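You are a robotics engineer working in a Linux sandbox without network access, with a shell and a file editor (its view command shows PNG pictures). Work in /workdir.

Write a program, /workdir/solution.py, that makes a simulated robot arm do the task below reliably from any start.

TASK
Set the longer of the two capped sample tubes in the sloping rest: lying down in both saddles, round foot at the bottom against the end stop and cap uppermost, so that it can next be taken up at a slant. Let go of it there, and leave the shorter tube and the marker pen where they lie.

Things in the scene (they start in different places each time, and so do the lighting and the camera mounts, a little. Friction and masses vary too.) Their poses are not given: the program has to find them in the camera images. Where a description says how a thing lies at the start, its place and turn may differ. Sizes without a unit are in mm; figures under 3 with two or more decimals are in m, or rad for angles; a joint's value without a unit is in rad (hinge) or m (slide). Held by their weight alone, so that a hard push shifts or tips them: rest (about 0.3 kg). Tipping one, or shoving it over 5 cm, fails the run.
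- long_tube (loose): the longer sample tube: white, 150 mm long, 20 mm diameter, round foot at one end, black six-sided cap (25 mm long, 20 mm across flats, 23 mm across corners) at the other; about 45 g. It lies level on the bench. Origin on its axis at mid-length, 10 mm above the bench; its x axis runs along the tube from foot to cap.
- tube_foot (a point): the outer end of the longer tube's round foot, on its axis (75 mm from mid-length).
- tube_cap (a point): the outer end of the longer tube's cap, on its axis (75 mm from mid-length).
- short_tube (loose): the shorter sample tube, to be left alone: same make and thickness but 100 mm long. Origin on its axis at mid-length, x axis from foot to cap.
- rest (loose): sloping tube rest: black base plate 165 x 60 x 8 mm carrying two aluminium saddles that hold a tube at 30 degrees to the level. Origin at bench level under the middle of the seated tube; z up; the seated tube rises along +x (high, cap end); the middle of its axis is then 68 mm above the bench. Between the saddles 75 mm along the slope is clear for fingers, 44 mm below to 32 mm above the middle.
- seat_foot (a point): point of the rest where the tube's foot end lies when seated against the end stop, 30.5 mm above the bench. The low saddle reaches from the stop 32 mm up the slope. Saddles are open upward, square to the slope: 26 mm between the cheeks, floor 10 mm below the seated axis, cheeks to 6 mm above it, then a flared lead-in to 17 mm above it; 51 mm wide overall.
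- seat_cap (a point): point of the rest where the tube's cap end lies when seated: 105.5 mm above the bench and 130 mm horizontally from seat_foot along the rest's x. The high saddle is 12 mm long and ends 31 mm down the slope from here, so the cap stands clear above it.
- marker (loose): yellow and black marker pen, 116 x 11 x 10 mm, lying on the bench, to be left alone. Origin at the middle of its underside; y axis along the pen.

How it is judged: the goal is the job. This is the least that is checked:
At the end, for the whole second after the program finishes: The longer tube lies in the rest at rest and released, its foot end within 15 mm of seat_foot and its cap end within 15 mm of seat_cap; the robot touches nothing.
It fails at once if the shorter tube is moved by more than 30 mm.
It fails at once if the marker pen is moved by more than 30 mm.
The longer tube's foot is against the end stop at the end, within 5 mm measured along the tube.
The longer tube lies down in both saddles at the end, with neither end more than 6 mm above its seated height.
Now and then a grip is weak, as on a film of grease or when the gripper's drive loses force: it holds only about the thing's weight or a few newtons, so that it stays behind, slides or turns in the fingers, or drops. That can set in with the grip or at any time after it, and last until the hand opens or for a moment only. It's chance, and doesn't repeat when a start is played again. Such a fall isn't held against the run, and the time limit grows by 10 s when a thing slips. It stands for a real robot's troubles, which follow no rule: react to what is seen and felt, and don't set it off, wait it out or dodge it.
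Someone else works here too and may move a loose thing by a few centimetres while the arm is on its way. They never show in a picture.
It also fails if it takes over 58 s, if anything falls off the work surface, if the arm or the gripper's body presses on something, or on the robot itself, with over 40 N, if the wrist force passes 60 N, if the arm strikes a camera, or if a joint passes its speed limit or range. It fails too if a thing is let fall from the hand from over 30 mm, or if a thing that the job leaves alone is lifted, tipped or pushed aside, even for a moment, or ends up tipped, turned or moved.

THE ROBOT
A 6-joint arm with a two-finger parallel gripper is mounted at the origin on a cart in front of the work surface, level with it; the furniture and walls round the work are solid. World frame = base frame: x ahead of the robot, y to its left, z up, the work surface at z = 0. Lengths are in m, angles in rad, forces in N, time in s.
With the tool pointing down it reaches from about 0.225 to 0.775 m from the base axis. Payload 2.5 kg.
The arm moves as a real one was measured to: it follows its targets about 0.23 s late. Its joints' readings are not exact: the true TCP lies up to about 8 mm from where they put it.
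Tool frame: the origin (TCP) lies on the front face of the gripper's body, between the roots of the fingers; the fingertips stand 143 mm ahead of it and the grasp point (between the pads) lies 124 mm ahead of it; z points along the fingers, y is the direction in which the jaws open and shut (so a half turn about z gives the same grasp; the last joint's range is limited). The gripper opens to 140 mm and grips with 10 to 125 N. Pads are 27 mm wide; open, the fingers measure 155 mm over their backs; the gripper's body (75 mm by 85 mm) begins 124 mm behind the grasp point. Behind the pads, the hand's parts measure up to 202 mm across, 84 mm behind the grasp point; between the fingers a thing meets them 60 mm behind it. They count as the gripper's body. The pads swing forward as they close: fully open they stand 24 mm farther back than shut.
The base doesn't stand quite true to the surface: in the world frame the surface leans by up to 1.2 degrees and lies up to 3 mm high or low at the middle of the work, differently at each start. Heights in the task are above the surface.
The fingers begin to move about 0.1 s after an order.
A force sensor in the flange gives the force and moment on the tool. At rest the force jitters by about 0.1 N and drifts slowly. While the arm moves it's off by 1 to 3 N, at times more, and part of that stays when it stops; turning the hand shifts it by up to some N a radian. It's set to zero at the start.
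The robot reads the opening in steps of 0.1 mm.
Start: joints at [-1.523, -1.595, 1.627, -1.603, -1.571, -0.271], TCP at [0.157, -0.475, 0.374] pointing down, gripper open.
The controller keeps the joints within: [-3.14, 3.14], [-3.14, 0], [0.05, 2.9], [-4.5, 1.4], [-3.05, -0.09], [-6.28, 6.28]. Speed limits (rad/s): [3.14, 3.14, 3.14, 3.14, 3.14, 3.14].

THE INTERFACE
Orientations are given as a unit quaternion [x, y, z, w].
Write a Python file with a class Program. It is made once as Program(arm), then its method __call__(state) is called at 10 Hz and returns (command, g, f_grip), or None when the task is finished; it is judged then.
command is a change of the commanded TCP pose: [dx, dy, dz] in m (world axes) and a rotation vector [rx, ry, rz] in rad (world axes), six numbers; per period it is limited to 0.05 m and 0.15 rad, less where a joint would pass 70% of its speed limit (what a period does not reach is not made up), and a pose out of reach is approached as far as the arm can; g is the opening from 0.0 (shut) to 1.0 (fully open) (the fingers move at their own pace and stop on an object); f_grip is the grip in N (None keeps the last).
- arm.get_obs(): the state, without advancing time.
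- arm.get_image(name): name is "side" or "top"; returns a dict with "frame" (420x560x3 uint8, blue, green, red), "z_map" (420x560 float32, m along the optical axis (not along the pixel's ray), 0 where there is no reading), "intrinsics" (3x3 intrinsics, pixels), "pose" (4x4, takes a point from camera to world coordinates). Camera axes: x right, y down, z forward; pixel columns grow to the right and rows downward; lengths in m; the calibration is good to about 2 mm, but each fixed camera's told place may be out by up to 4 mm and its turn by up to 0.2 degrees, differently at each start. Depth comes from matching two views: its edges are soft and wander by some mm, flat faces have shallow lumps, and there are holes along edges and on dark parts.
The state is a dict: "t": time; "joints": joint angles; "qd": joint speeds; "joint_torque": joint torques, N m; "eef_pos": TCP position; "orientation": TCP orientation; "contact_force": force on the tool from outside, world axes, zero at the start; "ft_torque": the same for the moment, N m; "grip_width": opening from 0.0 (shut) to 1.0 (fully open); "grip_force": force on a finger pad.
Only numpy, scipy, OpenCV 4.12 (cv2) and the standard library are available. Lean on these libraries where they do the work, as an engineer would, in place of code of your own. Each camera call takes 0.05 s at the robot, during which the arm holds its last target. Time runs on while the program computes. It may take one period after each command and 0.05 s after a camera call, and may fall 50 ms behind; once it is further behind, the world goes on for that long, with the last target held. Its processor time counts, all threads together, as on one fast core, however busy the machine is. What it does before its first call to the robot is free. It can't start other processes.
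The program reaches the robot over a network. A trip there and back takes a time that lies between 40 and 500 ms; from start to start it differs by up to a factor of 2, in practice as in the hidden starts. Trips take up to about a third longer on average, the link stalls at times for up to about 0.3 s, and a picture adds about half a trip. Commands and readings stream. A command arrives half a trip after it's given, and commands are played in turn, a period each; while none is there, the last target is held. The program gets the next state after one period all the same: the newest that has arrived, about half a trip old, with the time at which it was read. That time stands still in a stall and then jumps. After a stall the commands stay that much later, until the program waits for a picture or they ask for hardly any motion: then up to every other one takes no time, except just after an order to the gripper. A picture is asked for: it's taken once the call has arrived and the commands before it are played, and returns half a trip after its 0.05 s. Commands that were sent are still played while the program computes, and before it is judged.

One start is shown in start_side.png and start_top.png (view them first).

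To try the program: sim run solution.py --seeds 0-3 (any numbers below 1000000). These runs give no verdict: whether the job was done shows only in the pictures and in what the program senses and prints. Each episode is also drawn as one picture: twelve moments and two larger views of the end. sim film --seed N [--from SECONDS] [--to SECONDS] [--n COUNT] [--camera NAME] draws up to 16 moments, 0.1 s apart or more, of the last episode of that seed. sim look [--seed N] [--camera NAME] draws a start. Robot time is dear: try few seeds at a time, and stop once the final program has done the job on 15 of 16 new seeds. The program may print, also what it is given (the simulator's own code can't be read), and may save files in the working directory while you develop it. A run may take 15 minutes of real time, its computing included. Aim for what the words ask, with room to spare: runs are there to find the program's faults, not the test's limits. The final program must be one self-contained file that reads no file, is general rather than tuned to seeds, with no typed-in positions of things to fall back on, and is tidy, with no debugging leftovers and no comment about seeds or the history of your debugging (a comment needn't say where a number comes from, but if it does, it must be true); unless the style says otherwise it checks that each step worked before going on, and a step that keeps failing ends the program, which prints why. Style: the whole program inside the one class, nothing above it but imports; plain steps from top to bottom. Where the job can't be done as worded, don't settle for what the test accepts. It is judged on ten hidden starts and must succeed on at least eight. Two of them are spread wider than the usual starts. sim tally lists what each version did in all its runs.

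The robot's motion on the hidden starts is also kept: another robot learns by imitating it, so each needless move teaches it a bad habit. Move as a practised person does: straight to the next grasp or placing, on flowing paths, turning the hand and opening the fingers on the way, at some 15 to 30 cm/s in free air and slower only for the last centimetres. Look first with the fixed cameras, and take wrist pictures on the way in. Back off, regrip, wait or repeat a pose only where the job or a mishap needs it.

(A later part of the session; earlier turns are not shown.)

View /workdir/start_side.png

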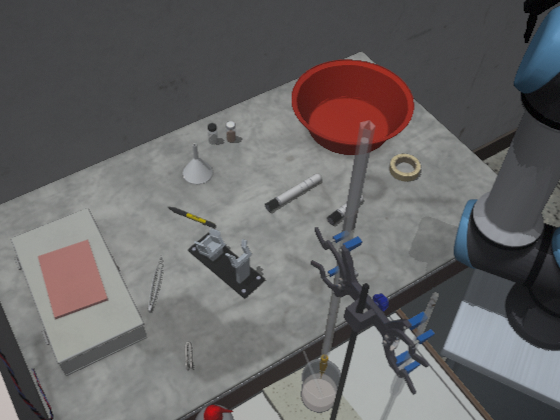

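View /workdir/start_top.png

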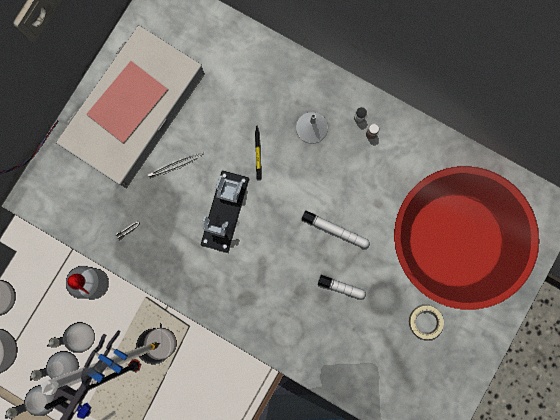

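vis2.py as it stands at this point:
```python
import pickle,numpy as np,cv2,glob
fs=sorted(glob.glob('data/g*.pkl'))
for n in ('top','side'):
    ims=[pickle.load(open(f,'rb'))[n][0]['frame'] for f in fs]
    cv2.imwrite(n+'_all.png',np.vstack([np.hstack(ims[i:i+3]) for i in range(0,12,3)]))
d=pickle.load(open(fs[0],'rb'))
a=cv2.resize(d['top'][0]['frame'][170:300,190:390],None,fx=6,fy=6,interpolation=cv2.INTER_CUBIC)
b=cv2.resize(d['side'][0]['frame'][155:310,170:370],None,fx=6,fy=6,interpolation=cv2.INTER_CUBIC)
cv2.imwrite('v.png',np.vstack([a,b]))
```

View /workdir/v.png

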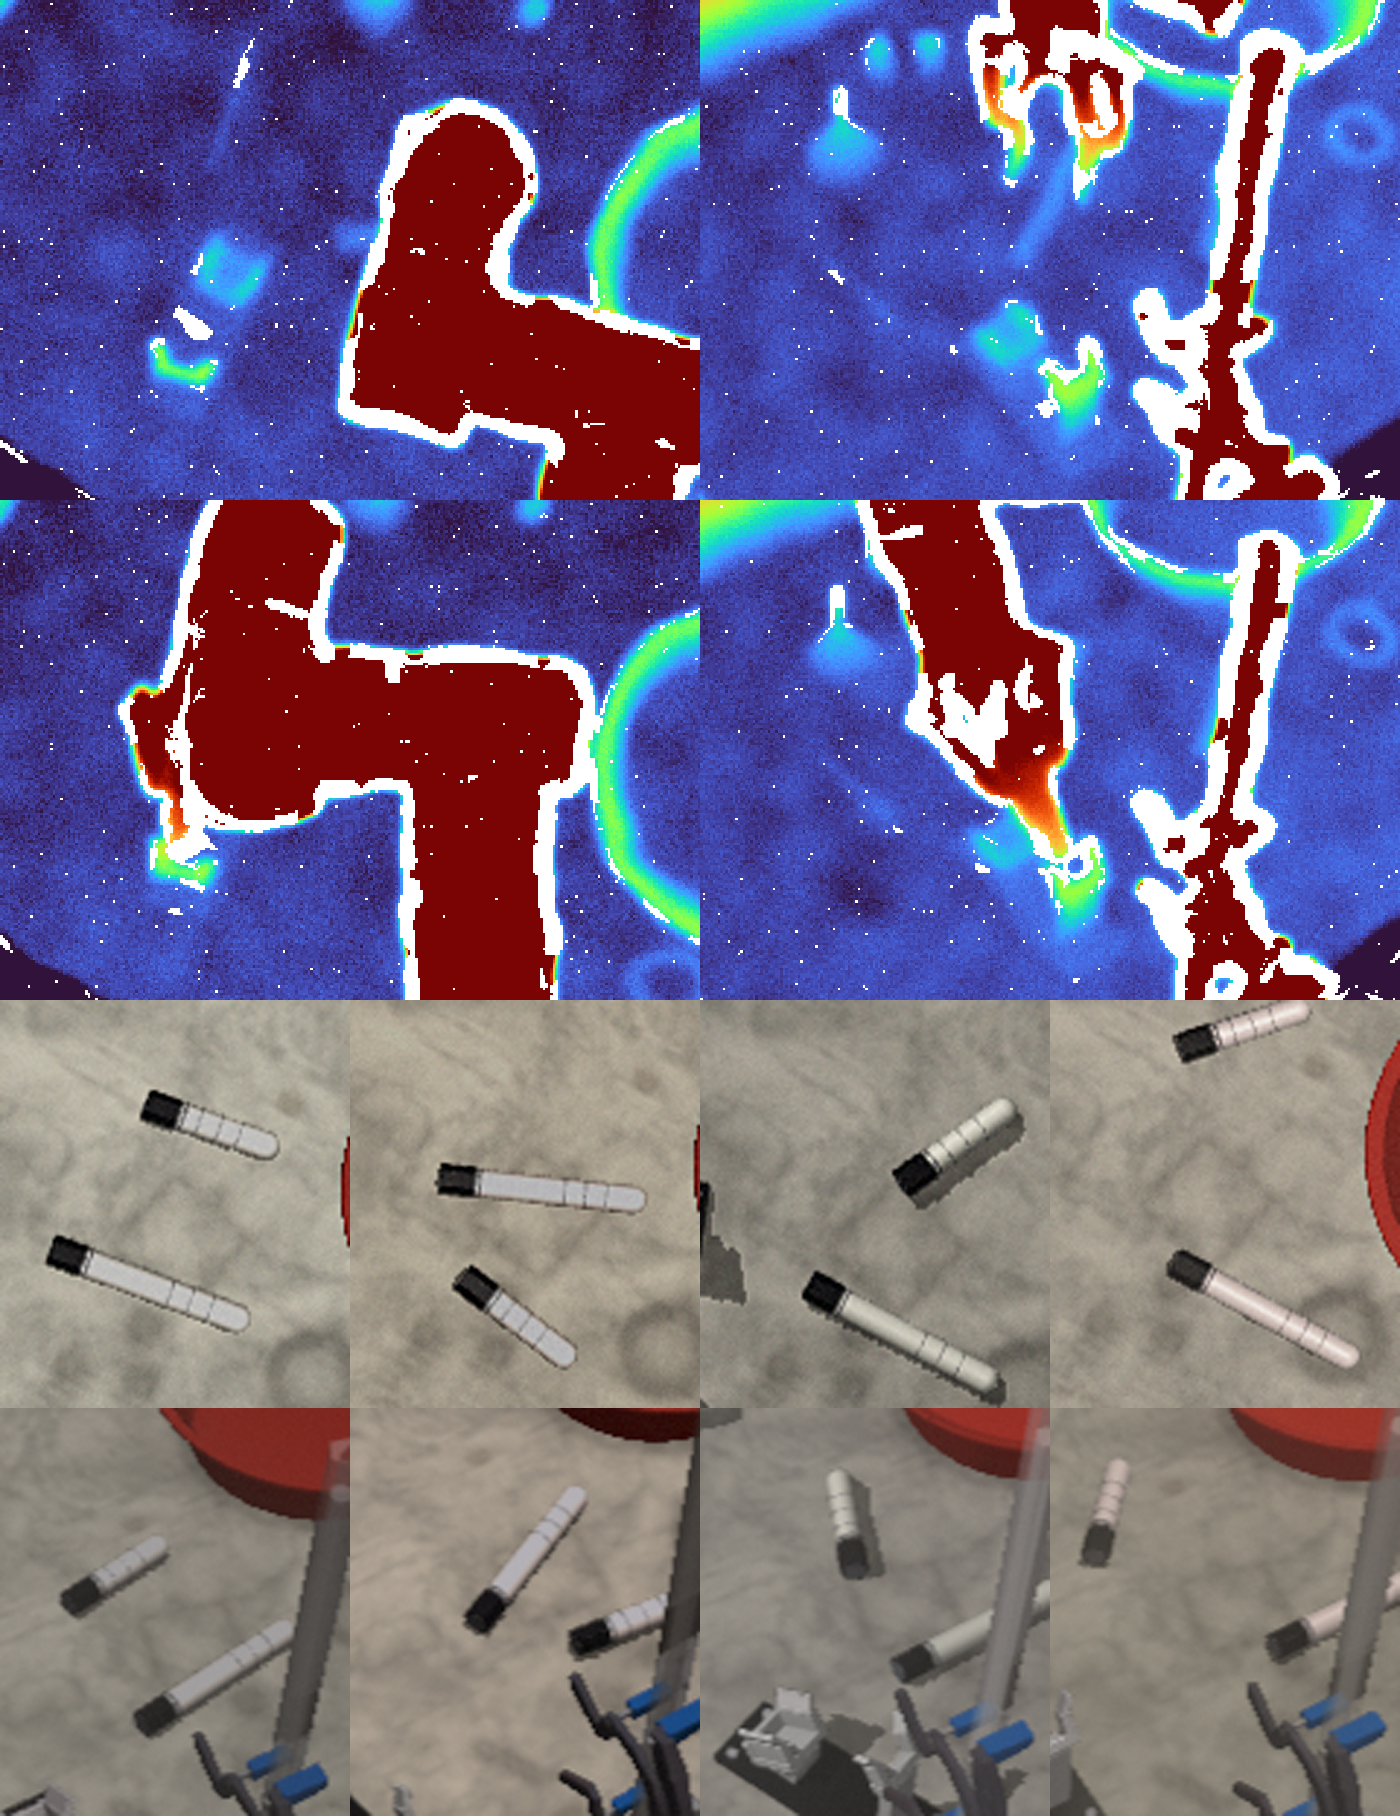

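```bash
cd /workdir; cat > solution.py <<'E'
import cv2
import numpy as np
from scipy.optimize import least_squares
from scipy.spatial import cKDTree
from scipy.spatial.transform import Rotation


class Program:
    """Lays the longer sample tube in the sloping rest.

    job() lists the steps. A step that moves the arm is a generator that yields one command
    per period; a step that finds it has not worked raises Mishap.

    All geometry is in the bench frame (the world frame levelled to the bench), in m and rad.
    The pose of a thing is [x, y, z, yaw, pitch]; the hand's place is that of its fingertips.
    """

    class Mishap(Exception):
        """A step did not work; the message says why."""

    UP = np.array([0.0, 0.0, 1.0])
    PERIOD = 0.1
    ATTEMPTS = 4

    RADIUS = 0.010                # of the tube
    SEAT_HEIGHT = 0.068           # middle of the seated tube
    SLOPE = np.radians(30)
    PLATE_OFFSET = -0.012         # middle of the base plate on the rest's x axis

    FINGER = 0.143                # TCP to fingertips
    STROKE = 0.140
    OPENINGS = (0.056, 0.046, 0.038)
    GRIP_FORCE = 30.0
    GRIP_STATION = -0.004         # along the tube: near its balance and midway between saddles
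    GRIP_DEPTH = 0.0085           # fingertips beyond the tube's axis

    SPEED = 0.28
    TURN_SPEED = 0.9
    ACCELERATION = 0.55
    CREEP_SPEED = 0.004
    CREEP_LEAD = 0.002            # the target leads the arm by no more, which caps the force

    def __init__(self, arm):
        self.arm = arm
        self.state = None
        self.level = Rotation.identity()      # bench frame to world frame, with self.origin
        self.origin = np.zeros(3)
        self.camera_shift = {"top": np.zeros(3), "side": np.zeros(3)}
        self.tip = self.turn = None           # commanded pose of the hand
        self.opening, self.force = self.STROKE, self.GRIP_FORCE
        self.height_error = 0.0               # the height the arm reads when on the bench
        self.rest = self.tube = None
        self.clutter = np.empty((0, 3))       # points on everything else on the bench
        self.in_hand = None                   # the held tube's middle and axis, in hand axes
        self.free_spot = None                 # hand pose at which the tube left the bench
        self.steps = self.job()

    def __call__(self, state):
        self.state = state
        return next(self.steps, None)

    # ------------------------------------------------------------------ the job

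    def job(self):
        try:
            self.survey()
            for _ in range(self.ATTEMPTS):
                try:
                    yield from self.reach()
                    yield from self.grasp()
                    yield from self.carry()
                    yield from self.seat()
                    yield from self.let_go()
                except self.Mishap as mishap:
                    print(f"Mishap: {mishap}.")
                    yield from self.free_hand()
                yield from self.look_again()
                if self.is_seated():
                    print("Done: the tube lies in the rest.")
                    return
            print(f"Stopped: the tube is not seated after {self.ATTEMPTS} attempts.")
        except self.Mishap as mishap:
            print(f"Stopped: {mishap}.")

    def survey(self):
        """Find the bench, the rest, the tube and the other things before moving."""
        images = {name: self.arm.get_image(name) for name in ("top", "side")}
        self.level_bench([self.view(*item) for item in images.items()])
        self.tip, self.turn = self.hand()
        top, side = (self.view(*item) for item in images.items())
        self.rest = self.find_rest([top])
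        if self.rest is None:
            raise self.Mishap("the rest is not to be seen")

        # The two cameras disagree by some mm: shift both so that they agree on the rest.
        from_side = self.find_rest([side])
        if from_side is not None and np.linalg.norm(from_side[:3] - self.rest[:3]) < 0.025:
            gap = from_side[:3] - self.rest[:3]
            self.camera_shift = {"top": 0.4 * gap, "side": -0.6 * gap}
            self.rest[:3] += 0.4 * gap
            top, side = (self.view(*item) for item in images.items())

        self.tube = self.find_tube([top, side])
        if self.tube is None:
            raise self.Mishap("the longer tube is not to be seen")
        self.clutter = self.find_clutter(top)

    def reach(self):
        """Go to just short of the tube, and check there that it has not been moved."""
        tip, turn, self.opening = self.plan_grasp()
        short = (self.tip - tip) * [1, 1, 0]
        hover = tip - 0.07 * turn.apply(self.UP) + short * 0.04 / max(np.linalg.norm(short), 0.04)
        hover[2] = max(hover[2], self.highest(self.obstacles(), hover, 0.07) + 0.03)
        bend = 0.2 * self.tip + 0.8 * hover
        bend[2] = max(self.tip[2], self.highest(self.obstacles(), bend, 0.12) + 0.08, hover[2])
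        yield from self.glide([bend, hover], turn)

        views = [self.picture("top")]
        tube = self.confirm(views, self.tube_edges, self.tube)
        if tube is None:
            views.append(self.picture("side"))
            tube = self.find_tube(views, within=0.08)
        if tube is None:
            raise self.Mishap("the tube is no longer where it was")
        self.tube = tube

    def grasp(self):
        """Lower the fingers round the tube, feeling for the bench, and close them."""
        tip, turn, self.opening = self.plan_grasp()
        down = turn.apply(self.UP)
        on_bench = self.tube[2] < 1.6 * self.RADIUS
        swing = 0.024 * (self.opening / self.STROKE) ** 2 - 0.0005    # pads advance on closing
        unloaded = self.arm.get_obs()["contact_force"]
        height = max((tip - self.tip) @ down, 0.05)
        path = [tip - height * down, tip - 0.7 * height * down, tip - 0.003 * down]
        if (yield from self.glide(path, turn, gently=True, unloaded=unloaded)):
            raise self.Mishap("the fingers struck something on the way down")

        touch = yield from self.creep(down, 0.020 if on_bench else 0.003, unloaded)
        if touch is not None:
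            backed_off = touch - (swing + self.RADIUS - self.GRIP_DEPTH) * down
            if on_bench:
                if touch[2] + swing - self.height_error > 0.013:
                    raise self.Mishap("the fingers came down on top of something")
                self.height_error = touch[2] + swing
            yield self.command(backed_off, turn)
        elif on_bench:
            raise self.Mishap("the bench was not felt")
        if on_bench and self.free_spot is None:
            self.free_spot = self.tip, turn

        for self.opening in np.linspace(self.opening, 0.0, 5)[1:]:
            yield self.command(self.tip, turn)
        if not (yield from self.wait_for(self.grips_firmly, 1.0)):
            raise self.Mishap("the grip is weak" if self.holds_tube() else "the grasp missed")
        axis = turn.inv().apply(self.axes(self.tube)[0])
        station = (tip - self.tube[:3]) @ self.axes(self.tube)[0]
        self.in_hand = -station * axis - self.GRIP_DEPTH * self.UP, axis

    def carry(self):
        """Lift the tube and bring it, turned to the slope, beside and above the saddles."""
        seat = self.seat_pose()
        along, across, _ = self.axes(seat)
        hover = seat[:3] + 0.055 * self.UP
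        hover += np.copysign(0.06, (self.tip - hover) @ across) * across
        hover[2] = max(hover[2], self.highest(self.clutter, hover, 0.09) + 0.06)
        tip, turn = self.hand_pose_for(hover, along)
        lift = self.tip - max(0.15 - self.tip[2], 0.08) * self.turn.apply(self.UP)
        bend = 0.3 * lift + 0.7 * tip
        bend[2] = tip[2] + 0.035
        yield from self.glide([lift, bend, tip], turn, holding=True)

    def seat(self):
        """Measure the held tube against the rest, and lower it until it is felt to bear."""
        for _ in range(2):
            for _ in range(3):
                yield self.command(self.tip, self.turn)
            self.measure_held_tube()
            hover = self.tip, self.turn
            seat = self.seat_pose()
            along, _, normal = self.axes(seat)
            tip, turn = self.hand_pose_for(seat[:3], along)

            # In square to the slope, a little short of the stop; then straight down, which
            # brings the foot to the stop and the tube to the floor together.
            above = [tip + 0.005 * along + height * normal for height in (0.055, 0.040, 0.020)]
            unloaded = self.state["contact_force"]
            struck = yield from self.glide(above + [tip + 0.004 * self.UP], turn, gently=True,
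                                           holding=True, unloaded=unloaded)
            if not struck:
                touch = yield from self.creep(-self.UP, 0.009, unloaded)
                if touch is not None:
                    yield self.command(touch, turn)
                return
            print("The tube or a finger met the rest too soon: looking again.")
            yield from self.glide(above[::-1] + [hover[0]], hover[1], holding=True)
        raise self.Mishap("the tube does not go into the saddles")

    def let_go(self):
        """Open the fingers and draw them back."""
        self.opening = max(self.opening, self.OPENINGS[1])
        if not (yield from self.wait_for(lambda: self.width() > 0.028, 2.0)):
            raise self.Mishap("the fingers do not open")
        self.force = self.GRIP_FORCE
        back = self.tip - 0.05 * self.turn.apply(self.UP)
        yield from self.glide([back, back + 0.03 * self.UP], self.turn)

    def free_hand(self):
        """After a mishap: lay down the tube if it is still carried, and get the hand clear."""
        carried = self.holds_tube() and self.in_hand is not None and self.free_spot is not None
        if carried:
            tip, turn = self.free_spot
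            lift = self.tip - 0.06 * self.turn.apply(self.UP)
            yield from self.glide([lift, tip + 0.17 * self.UP, tip + 0.10 * self.UP], turn)
            self.force = 10.0                 # lets a tube that hangs askew swing level
            yield from self.glide([tip + 0.004 * self.UP], turn, gently=True, speed=0.06,
                                  unloaded=self.state["contact_force"])
        if carried or self.tip[2] < self.tube[2] + 0.03:
            yield from self.let_go()
        self.opening = self.OPENINGS[0]

    def look_again(self):
        """Find the rest and the tube anew, swinging the arm aside only if it hides them."""
        self.in_hand = None
        for swing in (0.0, 0.3, 0.4):
            if swing:
                aside = Rotation.from_rotvec(-swing * self.UP).apply(self.tip)
                aside[2] = 0.2
                heading = self.turn.apply([1, 0, 0]) * [1, 1, 0]
                yield from self.glide([np.r_[self.tip[:2], 0.2], aside],
                                      self.square_to(self.unit(heading)))
            views = [self.picture("top"), self.picture("side")]
            rest = self.find_rest(views)
            if rest is None:
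                continue
            self.rest = rest
            tube = self.find_tube(views)
            if tube is not None:
                self.tube = tube
                return
        raise self.Mishap("the tube or the rest is not to be seen any more")

    def is_seated(self):
        """Whether the tube, as last seen, lies down in both saddles against the stop."""
        seat = self.seat_pose()
        axes = self.axes(seat)
        half = 0.075 * (self.axes(self.tube)[0] - axes[0])
        ends = (self.tube[:3] - seat[:3] + np.array([-half, half])) @ axes.T
        return bool(np.all(np.abs(ends) < [0.004, 0.006, 0.005]))

    # ------------------------------------------------------------------ planning

    def seat_pose(self):
        return self.rest + [0, 0, self.SEAT_HEIGHT, 0, self.SLOPE]

    def plan_grasp(self):
        """Hand pose and opening that leave the fingers most room, near the tube's middle."""
        axes = self.axes(self.tube)
        if abs(self.tube[4]) > np.radians(50):
            raise self.Mishap("the tube stands too steeply to be grasped")
        x, y, z = ((self.obstacles() - self.tube[:3]) @ axes.T).T
        z = z + self.GRIP_DEPTH
        options = []
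        for shift in np.arange(-0.048, 0.057, 0.008):
            for opening in self.OPENINGS:
                station = self.GRIP_STATION + shift
                backs = opening / 2 + 0.009 + 0.5 * np.maximum(z - 0.02, 0)
                room = np.max([np.abs(x - station) - 0.014, np.abs(y) - backs, -2 * z], 0).min()
                room = min(room, opening / 2 - self.RADIUS)
                options.append((room - 0.25 * abs(shift), room, station, opening))
        usable = [option for option in options if option[1] > 0.002]
        if not usable:
            raise self.Mishap("there is no room for the fingers beside the tube")
        _, _, station, opening = max(usable)
        tip = self.tube[:3] + station * axes[0] - self.GRIP_DEPTH * axes[2]
        return tip + self.height_error * self.UP, self.square_to(axes[0]), opening

    def square_to(self, axis):
        """The nearer of the two hand turns that point down onto a line along axis."""
        across = self.unit(np.cross(axis, self.UP))
        hand = np.c_[axis, across, np.cross(axis, across)]
        turns = [Rotation.from_matrix(hand * [sign, sign, 1]) for sign in (1, -1)]
        return min(turns, key=lambda turn: (turn * self.turn.inv()).magnitude())

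    def hand_pose_for(self, middle, axis):
        """Hand pose that puts the held tube's middle and axis as given, with the jaws level."""
        held_middle, held_axis = self.in_hand
        jaws = np.sign(held_axis[0]) * self.unit(np.cross(axis, self.UP))
        turn, _ = Rotation.align_vectors([axis, jaws], [held_axis, [0, 1, 0]], [1000, 1])
        return middle - turn.apply(held_middle) + self.height_error * self.UP, turn

    def obstacles(self):
        """Points on the other things and on the rest's plate and saddles."""
        plate = self.grid(np.linspace(-0.0825, 0.0825, 34) + self.PLATE_OFFSET,
                          np.linspace(-0.03, 0.03, 13), [0.008])
        saddles = self.grid(np.r_[np.linspace(-0.08, -0.043, 8), 0.032, 0.038, 0.044],
                            np.linspace(-0.0255, 0.0255, 11), [-0.015, 0.0, 0.017])
        seat = self.seat_pose()
        return np.vstack([self.clutter, self.rest[:3] + plate @ self.axes(self.rest),
                          seat[:3] + saddles @ self.axes(seat)])

    @staticmethod
    def highest(points, place, radius):
        near = np.linalg.norm(points[:, :2] - place[:2], axis=1) < radius
        return points[near, 2].max(initial=0.0)

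    # ------------------------------------------------------------------ moving and feeling

    def command(self, tip, turn):
        """The command that takes the hand's target to the given pose."""
        shift = tip - self.tip - self.FINGER * (turn.apply(self.UP) - self.turn.apply(self.UP))
        twist = (turn * self.turn.inv()).as_rotvec()
        self.tip, self.turn = tip, turn
        return self.level.apply([shift, twist]).ravel(), self.opening / self.STROKE, self.force

    def glide(self, points, turn, speed=SPEED, gently=False, holding=False, unloaded=None):
        """Follow the Bezier curve through the control points, turning the hand on the way.

        gently: finish the turn early and slow down over the last centimetres.
        holding: raise Mishap if the tube is lost.
        unloaded: the force in free air; if given, stop and return True on striking something.
        """
        share = np.linspace(0, 1, 200)
        curve = np.array([self.tip, *points])[:, None]
        while len(curve) > 1:
            curve = curve[:-1] + share[:, None] * (curve[1:] - curve[:-1])
        curve = curve[0]
        done = np.r_[0, np.cumsum(np.linalg.norm(np.diff(curve, axis=0), axis=1) + 1e-7)]
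        left = done[-1] - done
        start, twist = self.turn, (turn * self.turn.inv()).as_rotvec()
        turned = np.clip((done / done[-1] - 0.05) / (0.55 if gently else 0.95), 0, 1)
        turned = turned ** 2 * (3 - 2 * turned)

        pace = np.minimum(speed, np.sqrt(2 * self.ACCELERATION * np.minimum(done, 0.7 * left)))
        if gently:
            pace = np.minimum(pace, 0.012 + 3.0 * left)
        spans = np.maximum(np.diff(done) / ((pace[1:] + pace[:-1]) / 2),
                           np.diff(turned) * np.linalg.norm(twist) / self.TURN_SPEED)
        times = np.r_[0, np.cumsum(spans)]

        for time in np.linspace(0, times[-1], int(np.ceil(times[-1] / self.PERIOD)) + 1)[1:]:
            if holding and not self.holds_tube():
                raise self.Mishap("the tube slipped from the fingers")
            if unloaded is not None and self.load(unloaded) > 7.0:
                yield from self.give_way()
                return True
            tip = np.array([np.interp(time, times, column) for column in curve.T])
            turn = Rotation.from_rotvec(np.interp(time, times, turned) * twist) * start
            yield self.command(tip, turn)
        return False

    def creep(self, direction, distance, unloaded):
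        """Advance slowly; return where the hand was when it touched something, else None."""
        start, ahead = self.tip, 0.0
        for _ in range(int(distance / self.CREEP_SPEED / self.PERIOD) + 30):
            tip = self.hand()[0]
            reached = (tip - start) @ direction
            if self.load(unloaded) > 2.5 and reached > -0.008:
                return start + reached * direction
            if reached > distance - 0.001:
                break
            step = ahead + self.CREEP_SPEED * self.PERIOD
            ahead = max(ahead, min(step, reached + self.CREEP_LEAD, distance))
            yield self.command(start + ahead * direction, self.turn)
        return None

    def give_way(self):
        """Bring the target back to just above where the hand is."""
        back = self.hand()[0] + 0.003 * self.UP - self.tip
        count = int(np.linalg.norm(back) / 0.025) + 1
        for _ in range(count):
            yield self.command(self.tip + back / count, self.turn)

    def wait_for(self, condition, seconds):
        for _ in range(round(seconds / self.PERIOD)):
            yield self.command(self.tip, self.turn)
            if condition():
                return True
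        return False

    def hand(self):
        """Fingertip place and hand turn as the arm reads them."""
        turn = self.level.inv() * Rotation.from_quat(self.state["orientation"])
        tcp = self.level.inv().apply(self.state["eef_pos"] - self.origin)
        return tcp + self.FINGER * turn.apply(self.UP), turn

    def load(self, unloaded):
        return np.linalg.norm(self.state["contact_force"] - unloaded)

    def width(self):
        return self.state["grip_width"] * self.STROKE

    def holds_tube(self):
        return 0.012 < self.width() < 0.026

    def grips_firmly(self):
        return self.holds_tube() and self.state["grip_force"] > 0.8 * self.force

    # ------------------------------------------------------------------ finding things

    def level_bench(self, views):
        """Take the bench's lean from the depth maps. Its height is later found by touch."""
        planes = []
        for view in views:
            points = view["points"][::3, ::3][view["reachable"][::3, ::3]]
            points = points[np.abs(points[:, 2]) < 0.03]
            if not planes:
                middle = points.mean(0)
            terms = np.c_[points[:, :2] - middle[:2], np.ones(len(points))]
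            flat = np.ones(len(points), bool)
            for _ in range(5):
                plane = np.linalg.lstsq(terms[flat], points[flat, 2], rcond=None)[0]
                off = points[:, 2] - terms @ plane
                flat = np.abs(off) < 2.2 * off[flat].std()
            planes.append(plane)
        slope_x, slope_y, height = np.mean(planes, 0)
        self.level = Rotation.from_rotvec([slope_y, -slope_x, 0])
        # The depth maps are biased by more than the bench is high or low: trust them little.
        self.origin = (0.25 * height - slope_x * middle[0] - slope_y * middle[1]) * self.UP

    def find_rest(self, views):
        """Pose of the rest from the outline of its black plate, or None."""
        if self.rest is not None:
            pose = self.confirm(views, self.plate_edges, self.rest)
            if pose is not None:
                return pose
            steps = np.arange(-0.06, 0.061, 0.006)
            poses = self.rest + self.grid(steps, steps, [0], np.radians(np.arange(-30, 31, 5)), [0])
        else:
            middles = self.on_plane(views[0], self.dark_pixels(views[0], 9), 0.008)
            poses = np.array([[x, y, 0, yaw, 0] for x, y, _ in middles
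                              for yaw in np.radians(np.arange(0, 180, 5))]).reshape(-1, 5)
            poses[:, :3] -= self.PLATE_OFFSET * self.axes(poses)[:, 0]
        pose = self.best_fit(views, self.plate_edges, poses)
        if pose is None or self.rest is not None:
            return pose

        # The plate is symmetrical; the long, bright, low saddle tells which end is which.
        along = self.axes(pose)[0]
        middle = pose[:3] + self.PLATE_OFFSET * along
        ends = middle + 0.03 * self.UP + np.outer([-0.028, 0.028], along)
        low, high = self.sample(views[0]["tone"], self.project(views[0], ends)[0])
        return pose if low > high else np.r_[2 * middle - pose[:3], pose[3] + np.pi, 0]

    def find_tube(self, views, within=np.inf):
        """Pose of the longer tube, on the bench or on the rest, or None."""
        if self.tube is not None:
            seated = self.confirm(views, self.tube_edges, self.seat_pose())
            if seated is not None:
                return seated

        # Any dark spot in the top view may be the cap, with the tube leading off any way.
        pixels = self.dark_pixels(views[0], 3)
        caps = self.on_plane(views[0], pixels, self.RADIUS)
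        keep = cKDTree(self.clutter[:, :2]).query(caps[:, :2])[0] > 0.004
        if self.tube is not None:
            cap = self.tube[:3] + 0.0625 * self.axes(self.tube)[0]
            keep &= np.linalg.norm(caps[:, :2] - cap[:2], axis=1) < within + 0.03
        yaws = np.radians(np.arange(0, 360, 4))
        pixels, yaws = np.repeat(pixels[keep], len(yaws), 0), np.tile(yaws, keep.sum())

        def lying(pixels, yaws, cap_height, foot_height):
            pitch = np.arcsin((cap_height - foot_height) / 0.13)
            poses = np.c_[self.on_plane(views[0], pixels, cap_height), yaws, 0 * yaws + pitch]
            poses[:, :3] -= 0.0625 * self.axes(poses)[:, 0]
            return poses

        poses = lying(pixels, yaws, self.RADIUS, self.RADIUS)
        ends = poses[:, None, :3] + np.array([[0.0625], [0.035]]) * self.axes(poses)[:, None, 0]
        cap_tone, body_tone = self.sample(views[0]["tone"], self.project(views[0], ends)[0]).T
        keep = np.flatnonzero(body_tone > cap_tone + 0.4)
        keep = keep[np.argsort(-self.score(views[:1], self.tube_edges, poses[keep])[0])[:300]]
        poses = [poses[keep]]

        # After a mishap the tube may also lie on the rest or lean against it.
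        if self.tube is not None:
            keep = keep[np.linalg.norm(poses[0][:, :2] - self.rest[:2], axis=1) < 0.13][:60]
            heights = np.arange(0.015, 0.121, 0.015)
            poses += [lying(pixels[keep], yaws[keep], cap, foot)
                      for cap, foot in self.grid(heights, heights)]
        return self.best_fit(views, self.tube_edges, np.vstack(poses))

    def measure_held_tube(self):
        """See where the tube is in the hand, and where the rest now is."""
        views = [self.picture("top"), self.picture("side")]
        self.state = self.arm.get_obs()
        if not self.holds_tube():
            raise self.Mishap("the tube slipped from the fingers")
        rest = self.find_rest(views)
        if rest is None:
            raise self.Mishap("the rest is no longer where it was")
        self.rest = rest

        tip, turn = self.hand()
        tip = tip - self.height_error * self.UP
        middle, axis = tip + turn.apply(self.in_hand[0]), turn.apply(self.in_hand[1])
        expected = np.r_[middle, np.arctan2(axis[1], axis[0]), np.arcsin(axis[2])]
        along, across, normal = self.axes(expected)
        shifts = self.grid(np.arange(-0.03, 0.031, 0.003), np.arange(-0.015, 0.016, 0.003),
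                           [-0.004, 0, 0.004], np.radians(np.arange(-16, 17, 4)))
        poses = expected + np.c_[shifts[:, :3] @ [along, across, normal], 0 * shifts[:, 3],
                                 shifts[:, 3]]
        pose = self.best_fit(views, self.tube_edges, poses)
        if pose is None:
            raise self.Mishap("the tube has shifted in the fingers")

        # Unless it has slipped, its height and slope are better known from the grasp.
        spread = [0.02, 0.02, 0.0015, 0.012, 0.01]
        firm = self.fit(views, self.tube_edges, pose, expected, spread)
        support = self.score(views, self.tube_edges, np.array([firm, pose]))[0]
        if support[0] > 0.85 * support[1] and abs(pose[4] - expected[4]) < 0.06:
            pose = firm
        middle, axis = turn.inv().apply([pose[:3] - tip, self.axes(pose)[0]])
        if not -0.028 < -middle @ axis < 0.018 or abs(axis[2]) > 0.27:
            raise self.Mishap("the tube is held where the fingers would meet a saddle")
        self.in_hand = middle, axis

    def find_clutter(self, view):
        """Points on whatever stands out from the bench, other than the tube and the rest."""
        points = view["points"].copy()
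        points[..., 2] -= np.median(points[view["reachable"] & (np.abs(points[..., 2]) < 0.03), 2])
        points[..., 2] = cv2.medianBlur(points[..., 2], 5)
        points = points[view["reachable"] & ((points[..., 2] > 0.009) | view["dark"])][::2]
        points[:, 2] = np.maximum(points[:, 2], 0.011)
        on_tube = np.abs((points - self.tube[:3]) @ self.axes(self.tube)[:2].T) < [0.088, 0.024]
        on_rest = np.abs((points - self.rest[:3]) @ self.axes(self.rest)[:2].T) < [0.105, 0.042]
        return points[~on_tube.all(1) & ~on_rest.all(1)]

    # ------------------------------------------------------------------ matching outlines
    # An outline model gives, for a camera and N poses, points on the thing's edges, the
    # direction from each towards its lighter side, and the contrast to expect there.

    def plate_edges(self, eye, poses):
        sides = [(x, sign * 0.03, 0, sign) for sign in (1, -1) for x in np.linspace(-0.078, 0.078, 20)]
        ends = [(sign * 0.0825, y, sign, 0) for sign in (1, -1) for y in np.linspace(-0.026, 0.026, 10)]
        table = np.array(sides + ends)
        axes = self.axes(poses)[:, :2]
        points = poses[:, None, :3] + (table[:, :2] + [self.PLATE_OFFSET, 0]) @ axes
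        outward = table[:, 2:] @ axes
        points[..., 2] += 0.008 * (((eye - points) * outward).sum(-1) < 0)    # far edges: the top
        return points, outward, np.full(len(table), 0.5)

    def tube_edges(self, eye, poses):
        along = self.axes(poses)[:, 0]
        sight = self.unit(eye - poses[:, :3])
        across = self.unit(np.cross(along, sight))
        axes = np.stack([along, across, np.cross(across, along)], 1)
        rim = [(y, np.sqrt(0.0105 ** 2 - y ** 2)) for y in np.linspace(-0.006, 0.006, 5)]
        table = np.array(
            [(x, sign * 0.0092, 0, 0, -sign, 0.14)
             for sign in (1, -1) for x in np.linspace(-0.063, 0.042, 15)]       # body
            + [(x, sign * 0.0107, 0, 0, sign, 0.5)
               for sign in (1, -1) for x in np.linspace(0.054, 0.071, 4)]       # cap
            + [(0.050, y, z, -1, 0, 0.7) for y, z in rim]                       # cap meets body
            + [(0.075, y, z, 1, 0, 0.5) for y, z in rim])                       # end of the cap
        local = np.repeat(table[None, :, :3], len(poses), 0)
        local[(along * sight).sum(1) > 0, -len(rim):, 2] *= -1
        return poses[:, None, :3] + local @ axes, table[:, 3:5] @ axes[:, :2], table[:, 5]

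    def edges_in(self, view, model, poses):
        """A model's edges in the picture: pixels, directions, contrasts, and which are in view."""
        points, lighter, contrast = model(view["eye"], poses)
        pixels, depth = self.project(view, points)
        lighter = self.unit(self.project(view, points + 0.001 * lighter)[0] - pixels)
        return pixels, lighter, contrast, self.sample(view["front"], pixels) > depth - 0.04

    def score(self, views, model, poses):
        """For each pose: edge points borne out less those belied, and the number in view."""
        support = seen = 0
        for view in views:
            pixels, lighter, contrast, visible = self.edges_in(view, model, poses)
            step = (self.sample(view["tone"], pixels + 2.2 * lighter)
                    - self.sample(view["darkest"], pixels - 0.9 * lighter))
            support = support + (np.clip(3 * step / contrast - 2, -1, 1) * visible).sum(1)
            seen = seen + visible.sum(1)
        return support, seen

    def fit(self, views, model, pose, prior, spread):
        """Draw a pose onto the nearest edges, to a fraction of a pixel, weighing in a prior."""
        for reach in (3.0, 2.0, 1.5):
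            found = []
            steps = np.arange(-reach, reach + 0.1, 0.25)
            for view in views:
                pixels, lighter, contrast, visible = self.edges_in(view, model, pose[None])
                pixels, lighter = pixels[0], lighter[0]
                line = pixels[:, None] + steps[:, None] * lighter[:, None]
                rise = (self.sample(view["grey"], line + 0.5 * lighter[:, None])
                        - self.sample(view["grey"], line - 0.5 * lighter[:, None]))
                peak = rise.argmax(1)
                strong = rise.max(1) > 0.15 * contrast * self.sample(view["grey"], pixels)
                good = visible[0] & strong & (peak > 0) & (peak < len(steps) - 1)
                found.append((view, good, (pixels + steps[peak, None] * lighter)[good], lighter[good]))

            def misfit(trial):
                misses = np.concatenate([
                    ((self.project(view, model(view["eye"], trial[None])[0][0, good])[0] - edge)
                     * lighter).sum(1) for view, good, edge, lighter in found])
                return np.r_[np.arcsinh(misses / 0.3) * 0.4, (trial - prior) / spread]

            pose = least_squares(misfit, pose, x_scale=[1e-3, 1e-3, 1e-3, 0.02, 0.02],
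                                 method="lm", ftol=1e-3).x
        return pose

    def refine(self, views, model, pose):
        """Fit a pose, keeping a thing that lies on the bench on it. Returns its score too."""
        flat = pose[2] < self.RADIUS + 0.002 and abs(pose[4]) < 0.02
        spread = [0.02, 0.02, 1e-5, 0.2, 1e-4] if flat else [0.02, 0.02, 0.01, 0.2, 0.1]
        pose = self.fit(views, model, pose, pose, spread)
        (support,), (seen,) = self.score(views, model, pose[None])
        return pose, support, seen

    def confirm(self, views, model, pose):
        """The refined pose if the thing is plainly seen where it is expected, else None."""
        fitted, support, seen = self.refine(views, model, pose)
        near = np.all(np.abs(fitted - pose) < [0.006, 0.006, 0.006, 0.06, 0.06])
        return fitted if near and support > max(16, 0.55 * seen) else None

    def best_fit(self, views, model, poses):
        """The best of the candidate poses, refined, or None if none is convincing."""
        if len(poses) == 0:
            return None
        order = np.argsort(-self.score(views, model, poses)[0])[:3]
        pose, support, seen = max((self.refine(views, model, poses[i]) for i in order),
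                                  key=lambda result: result[1])
        return pose if support > max(18, 0.45 * seen) else None

    # ------------------------------------------------------------------ pictures and geometry

    def picture(self, name):
        return self.view(name, self.arm.get_image(name))

    def view(self, name, image):
        """A picture prepared for matching, with its camera placed in the bench frame."""
        view = {"K": image["intrinsics"],
                "R": self.level.inv().as_matrix() @ image["pose"][:3, :3],
                "eye": (self.level.inv().apply(image["pose"][:3, 3] - self.origin)
                        + self.camera_shift[name])}
        colour = cv2.GaussianBlur(image["frame"].astype(np.float32), (0, 0), 0.6)
        view["grey"] = cv2.transform(colour, np.full((1, 3), 1 / 3))
        view["tone"] = cv2.log(view["grey"] + 5)
        view["darkest"] = cv2.erode(view["tone"], np.ones((3, 3)))

        # Holes in the depth map line the edges of near things: fill them from the near side.
        depth = np.where(image["z_map"] > 0, image["z_map"], np.float32(9))
        view["front"] = np.where(depth < 9, depth, cv2.erode(depth, np.ones((9, 9))))
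        rows, columns = np.indices(depth.shape, np.float32)
        rays = cv2.transform(cv2.merge([columns, rows, np.ones_like(rows)]),
                             view["R"] @ np.linalg.inv(view["K"]))
        on_bench = -np.float32(view["eye"][2]) / rays[..., 2]
        filled = np.where(view["front"] < 9, view["front"], on_bench)
        view["points"] = rays * filled[..., None] + view["eye"].astype(np.float32)

        x, y, z = cv2.split(view["points"])
        radius = cv2.magnitude(x, y)
        view["reachable"] = (radius > 0.25) & (radius < 0.8) & (z > -0.03) & (z < 0.16)
        bench_grey = np.median(view["grey"][::4, ::4][view["reachable"][::4, ::4]])
        blue, green, red = cv2.split(colour)
        view["dark"] = cv2.max(cv2.max(blue, green), red) < 0.52 * bench_grey
        return view

    @staticmethod
    def dark_pixels(view, size):
        """A sparse set of the darkest pixels that have a dark square of this size around them."""
        dark = cv2.erode((view["dark"] & view["reachable"]).astype(np.uint8), np.ones((size, size)))
        rows, columns = 2 * np.array(np.nonzero(dark[::2, ::2]))
        order = np.argsort(view["grey"][rows, columns])[:700]
        return np.c_[columns, rows][order]

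    @staticmethod
    def project(view, points):
        scaled = (points - view["eye"]) @ (view["R"] @ view["K"].T)
        return scaled[..., :2] / scaled[..., 2:], scaled[..., 2]

    @staticmethod
    def on_plane(view, pixels, height):
        rays = np.c_[pixels, np.ones(len(pixels))] @ (view["R"] @ np.linalg.inv(view["K"])).T
        return view["eye"] + rays * (height - view["eye"][2]) / rays[:, 2:]

    @staticmethod
    def sample(image, pixels):
        """Interpolated values of an image; 0 outside it."""
        rows = pixels.reshape(-1, pixels.shape[-2], 2).astype(np.float32)
        parts = [cv2.remap(image, rows[i:i + 30000], None, cv2.INTER_LINEAR)
                 for i in range(0, len(rows), 30000)]
        return np.vstack(parts or [rows[..., 0]]).reshape(pixels.shape[:-1])

    @staticmethod
    def axes(poses):
        """Rows: the x (along), y (across) and z (normal) axes of a pose, or of each of many."""
        (cos_yaw, cos_pitch), (sin_yaw, sin_pitch) = np.cos(poses.T[3:]), np.sin(poses.T[3:])
        return np.array([[cos_yaw * cos_pitch, -sin_yaw, -cos_yaw * sin_pitch],
                         [sin_yaw * cos_pitch, cos_yaw, -sin_yaw * sin_pitch],
                         [sin_pitch, 0 * sin_yaw, cos_pitch]]).T

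    @staticmethod
    def grid(*values):
        return np.stack(np.meshgrid(*values, indexing="ij"), -1).reshape(-1, len(values))

    @staticmethod
    def unit(vectors):
        return vectors / np.linalg.norm(vectors, axis=-1, keepdims=True)
E
cat > off.py <<'E'
import pickle,glob,time,numpy as np,cv2,sys
cv2.setNumThreads(1)
from solution import Program
np.set_printoptions(precision=1,suppress=True,linewidth=200)
U=np.array([1e3,1e3,1e3,57.3,57.3])
class Arm:
    def __init__(s,d): s.d=d
    def get_image(s,n): return s.d[n][0] if isinstance(s.d[n],list) else s.d[n]
    def get_obs(s): return s.d['st']
def draw(p,views,items,S=4,half=60,at=None):
    out=[]
    for v,fr in views:
        c=np.clip(p.project(v,at)[0].astype(int)-half,0,[560-2*half,420-2*half])
        t=cv2.resize(fr[c[1]:c[1]+2*half,c[0]:c[0]+2*half],None,fx=S,fy=S,interpolation=2)
        for m,pose in items:
            if pose is None: continue
            px,_,_,vis=p.edges_in(v,m,pose[None])
            for q,k in zip(px[0],vis[0]): cv2.circle(t,tuple(((q-c+.5)*S).astype(int)),1,(0,255,0) if k else (0,0,255),-1)
        out.append(t)
    return np.hstack(out)
if __name__=='__main__':
  T=[]
  for f in sorted(glob.glob('data/g*.pkl')):
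    d=pickle.load(open(f,'rb'));p=Program(Arm(d));p.state=d['st'];t=time.process_time()
    try: p.survey()
    except p.Mishap as e: print(f,e);continue
    t=time.process_time()-t
    vs=[p.picture(n) for n in('top','side')]
    print(f[-7:-4],'%.2f'%t,p.rest*U,p.tube*U,p.camera_shift['top']*1e3,[np.ravel(p.score([v],m,x[None])) for m,x in((p.plate_edges,p.rest),(p.tube_edges,p.tube)) for v in vs],(p.refine(vs[1:],p.tube_edges,p.tube)[0]-p.refine(vs[:1],p.tube_edges,p.tube)[0])*U,p.plan_grasp()[2])
    T.append(draw(p,zip(vs,[d['top'][0]['frame'],d['side'][0]['frame']]),[(p.tube_edges,p.tube),(p.plate_edges,p.rest)],3,50,p.tube[:3]))
  cv2.imwrite('v.png',np.vstack([np.hstack(T[i:i+3]) for i in range(0,len(T)-2,3)]))
E
OMP_NUM_THREADS=1 python3 off.py
```

View /workdir/v.png

```text
000 9.57 [500.4 164.1  -0.  155.6  -0. ] [589.  -22.   10.   97.1   0. ] [ 1.  -3.1 -0. ] [array([56.6, 58. ]), array([53.2, 56. ]), array([48., 48.]), array([47.5, 48. ])] [-0.8  1.   0.  -0.3 -0. ] 0.056
001 3.57 [578.9 223.8  -0.  170.4  -0. ] [466.5 -75.1  10.   52.3  -0. ] [-2.6  1.7 -0. ] [array([51.8, 56. ]), array([48.1, 54. ]), array([48., 48.]), array([33., 33.])] [ 0.5  1.7 -0.   1.1 -0. ] 0.056
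002 9.70 [528.3 190.6  -0.  150.2  -0. ] [457.7 -43.1  10.   68.3  -0. ] [ 0.8  2.4 -0. ] [array([56., 56.]), array([46., 54.]), array([48., 48.]), array([33., 33.])] [-1.4  2.3 -0.  -0.8 -0. ] 0.056
003 1.03 [463.8 218.2   0.  154.8   0. ] [530.2 -13.9  10.   95.5  -0. ] [ 0.3  0.9 -0. ] [array([51.6, 59. ]), array([49.3, 55. ]), array([48., 48.]), array([48., 48.])] [-0.2  1.1 -0.   0.1 -0. ] 0.056
004 7.56 [479.3 205.9  -0.  149.5   0. ] [485.2 -20.5  10.   68.4  -0. ] [ 1.7 -1.1 -0. ] [array([51.1, 58. ]), array([48.2, 56. ]), array([48., 48.]), array([46., 46.])] [ 0.7  0.8 -0.   0.2 -0. ] 0.056
005 2.50 [532.1 237.   -0.  158.   -0. ] [535.5 -47.3  10.   83.5   0. ] [ 0.4  0.6 -0. ] [array([50.7, 56. ]), array([48.9, 54. ]), array([48., 48.]), array([46., 48.])] [ 0.6  0.3 -0.   0.8 -0. ] 0.056
006 1.31 [442.6 199.1   0.  129.    0. ] [445.1 -55.4  10.   84.6  -0. ] [ 0.7  1.  -0. ] [array([54.9, 55. ]), array([49.3, 56. ]), array([48., 48.]), array([18.1, 20. ])] [-1.7  0.2  0.  -0.7 -0. ] 0.056
007 5.31 [522.2 171.8   0.  136.4  -0. ] [600.8   5.6  10.   77.1  -0. ] [-0.5  0.5 -0. ] [array([53.8, 56. ]), array([45., 55.]), array([48., 48.]), array([46., 48.])] [ 0.3  0.9 -0.   0.7 -0. ] 0.056
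008 1.06 [500.  116.    0.  129.6  -0. ] [445.1 -77.8  10.   96.7   0. ] [ 0.4 -3.1 -0. ] [array([58., 58.]), array([38., 50.]), array([48., 48.]), array([36.1, 39. ])] [-2.1 -0.   0.  -0.8 -0. ] 0.056
009 4.06 [564.9 234.8   0.  131.7  -0. ] [664.7  20.5  10.  126.5   0. ] [-2.7  2.4 -0. ] [array([53.7, 55. ]), array([49.6, 54. ]), array([48., 48.]), array([45.6, 48. ])] [ 0.9  2.2  0.   1.2 -0. ] 0.056
010 1.78 [470.9 129.1   0.  173.3  -0. ] [455.7 -47.9  10.   62.5  -0. ] [4.5 0.6 0. ] [array([59., 59.]), array([33.4, 43. ]), array([48., 48.]), array([29.8, 30. ])] [ 1.7  0.   0.   1.1 -0. ] 0.056
011 1.07 [584.8 164.6  -0.  148.7  -0. ] [438.  -78.1  10.   60.4   0. ] [-0.2  1.4 -0. ] [array([51.8, 57. ]), array([43.1, 51. ]), array([48., 48.]), array([31., 31.])] [-0.  -0.6  0.   0.8 -0. ] 0.056
```

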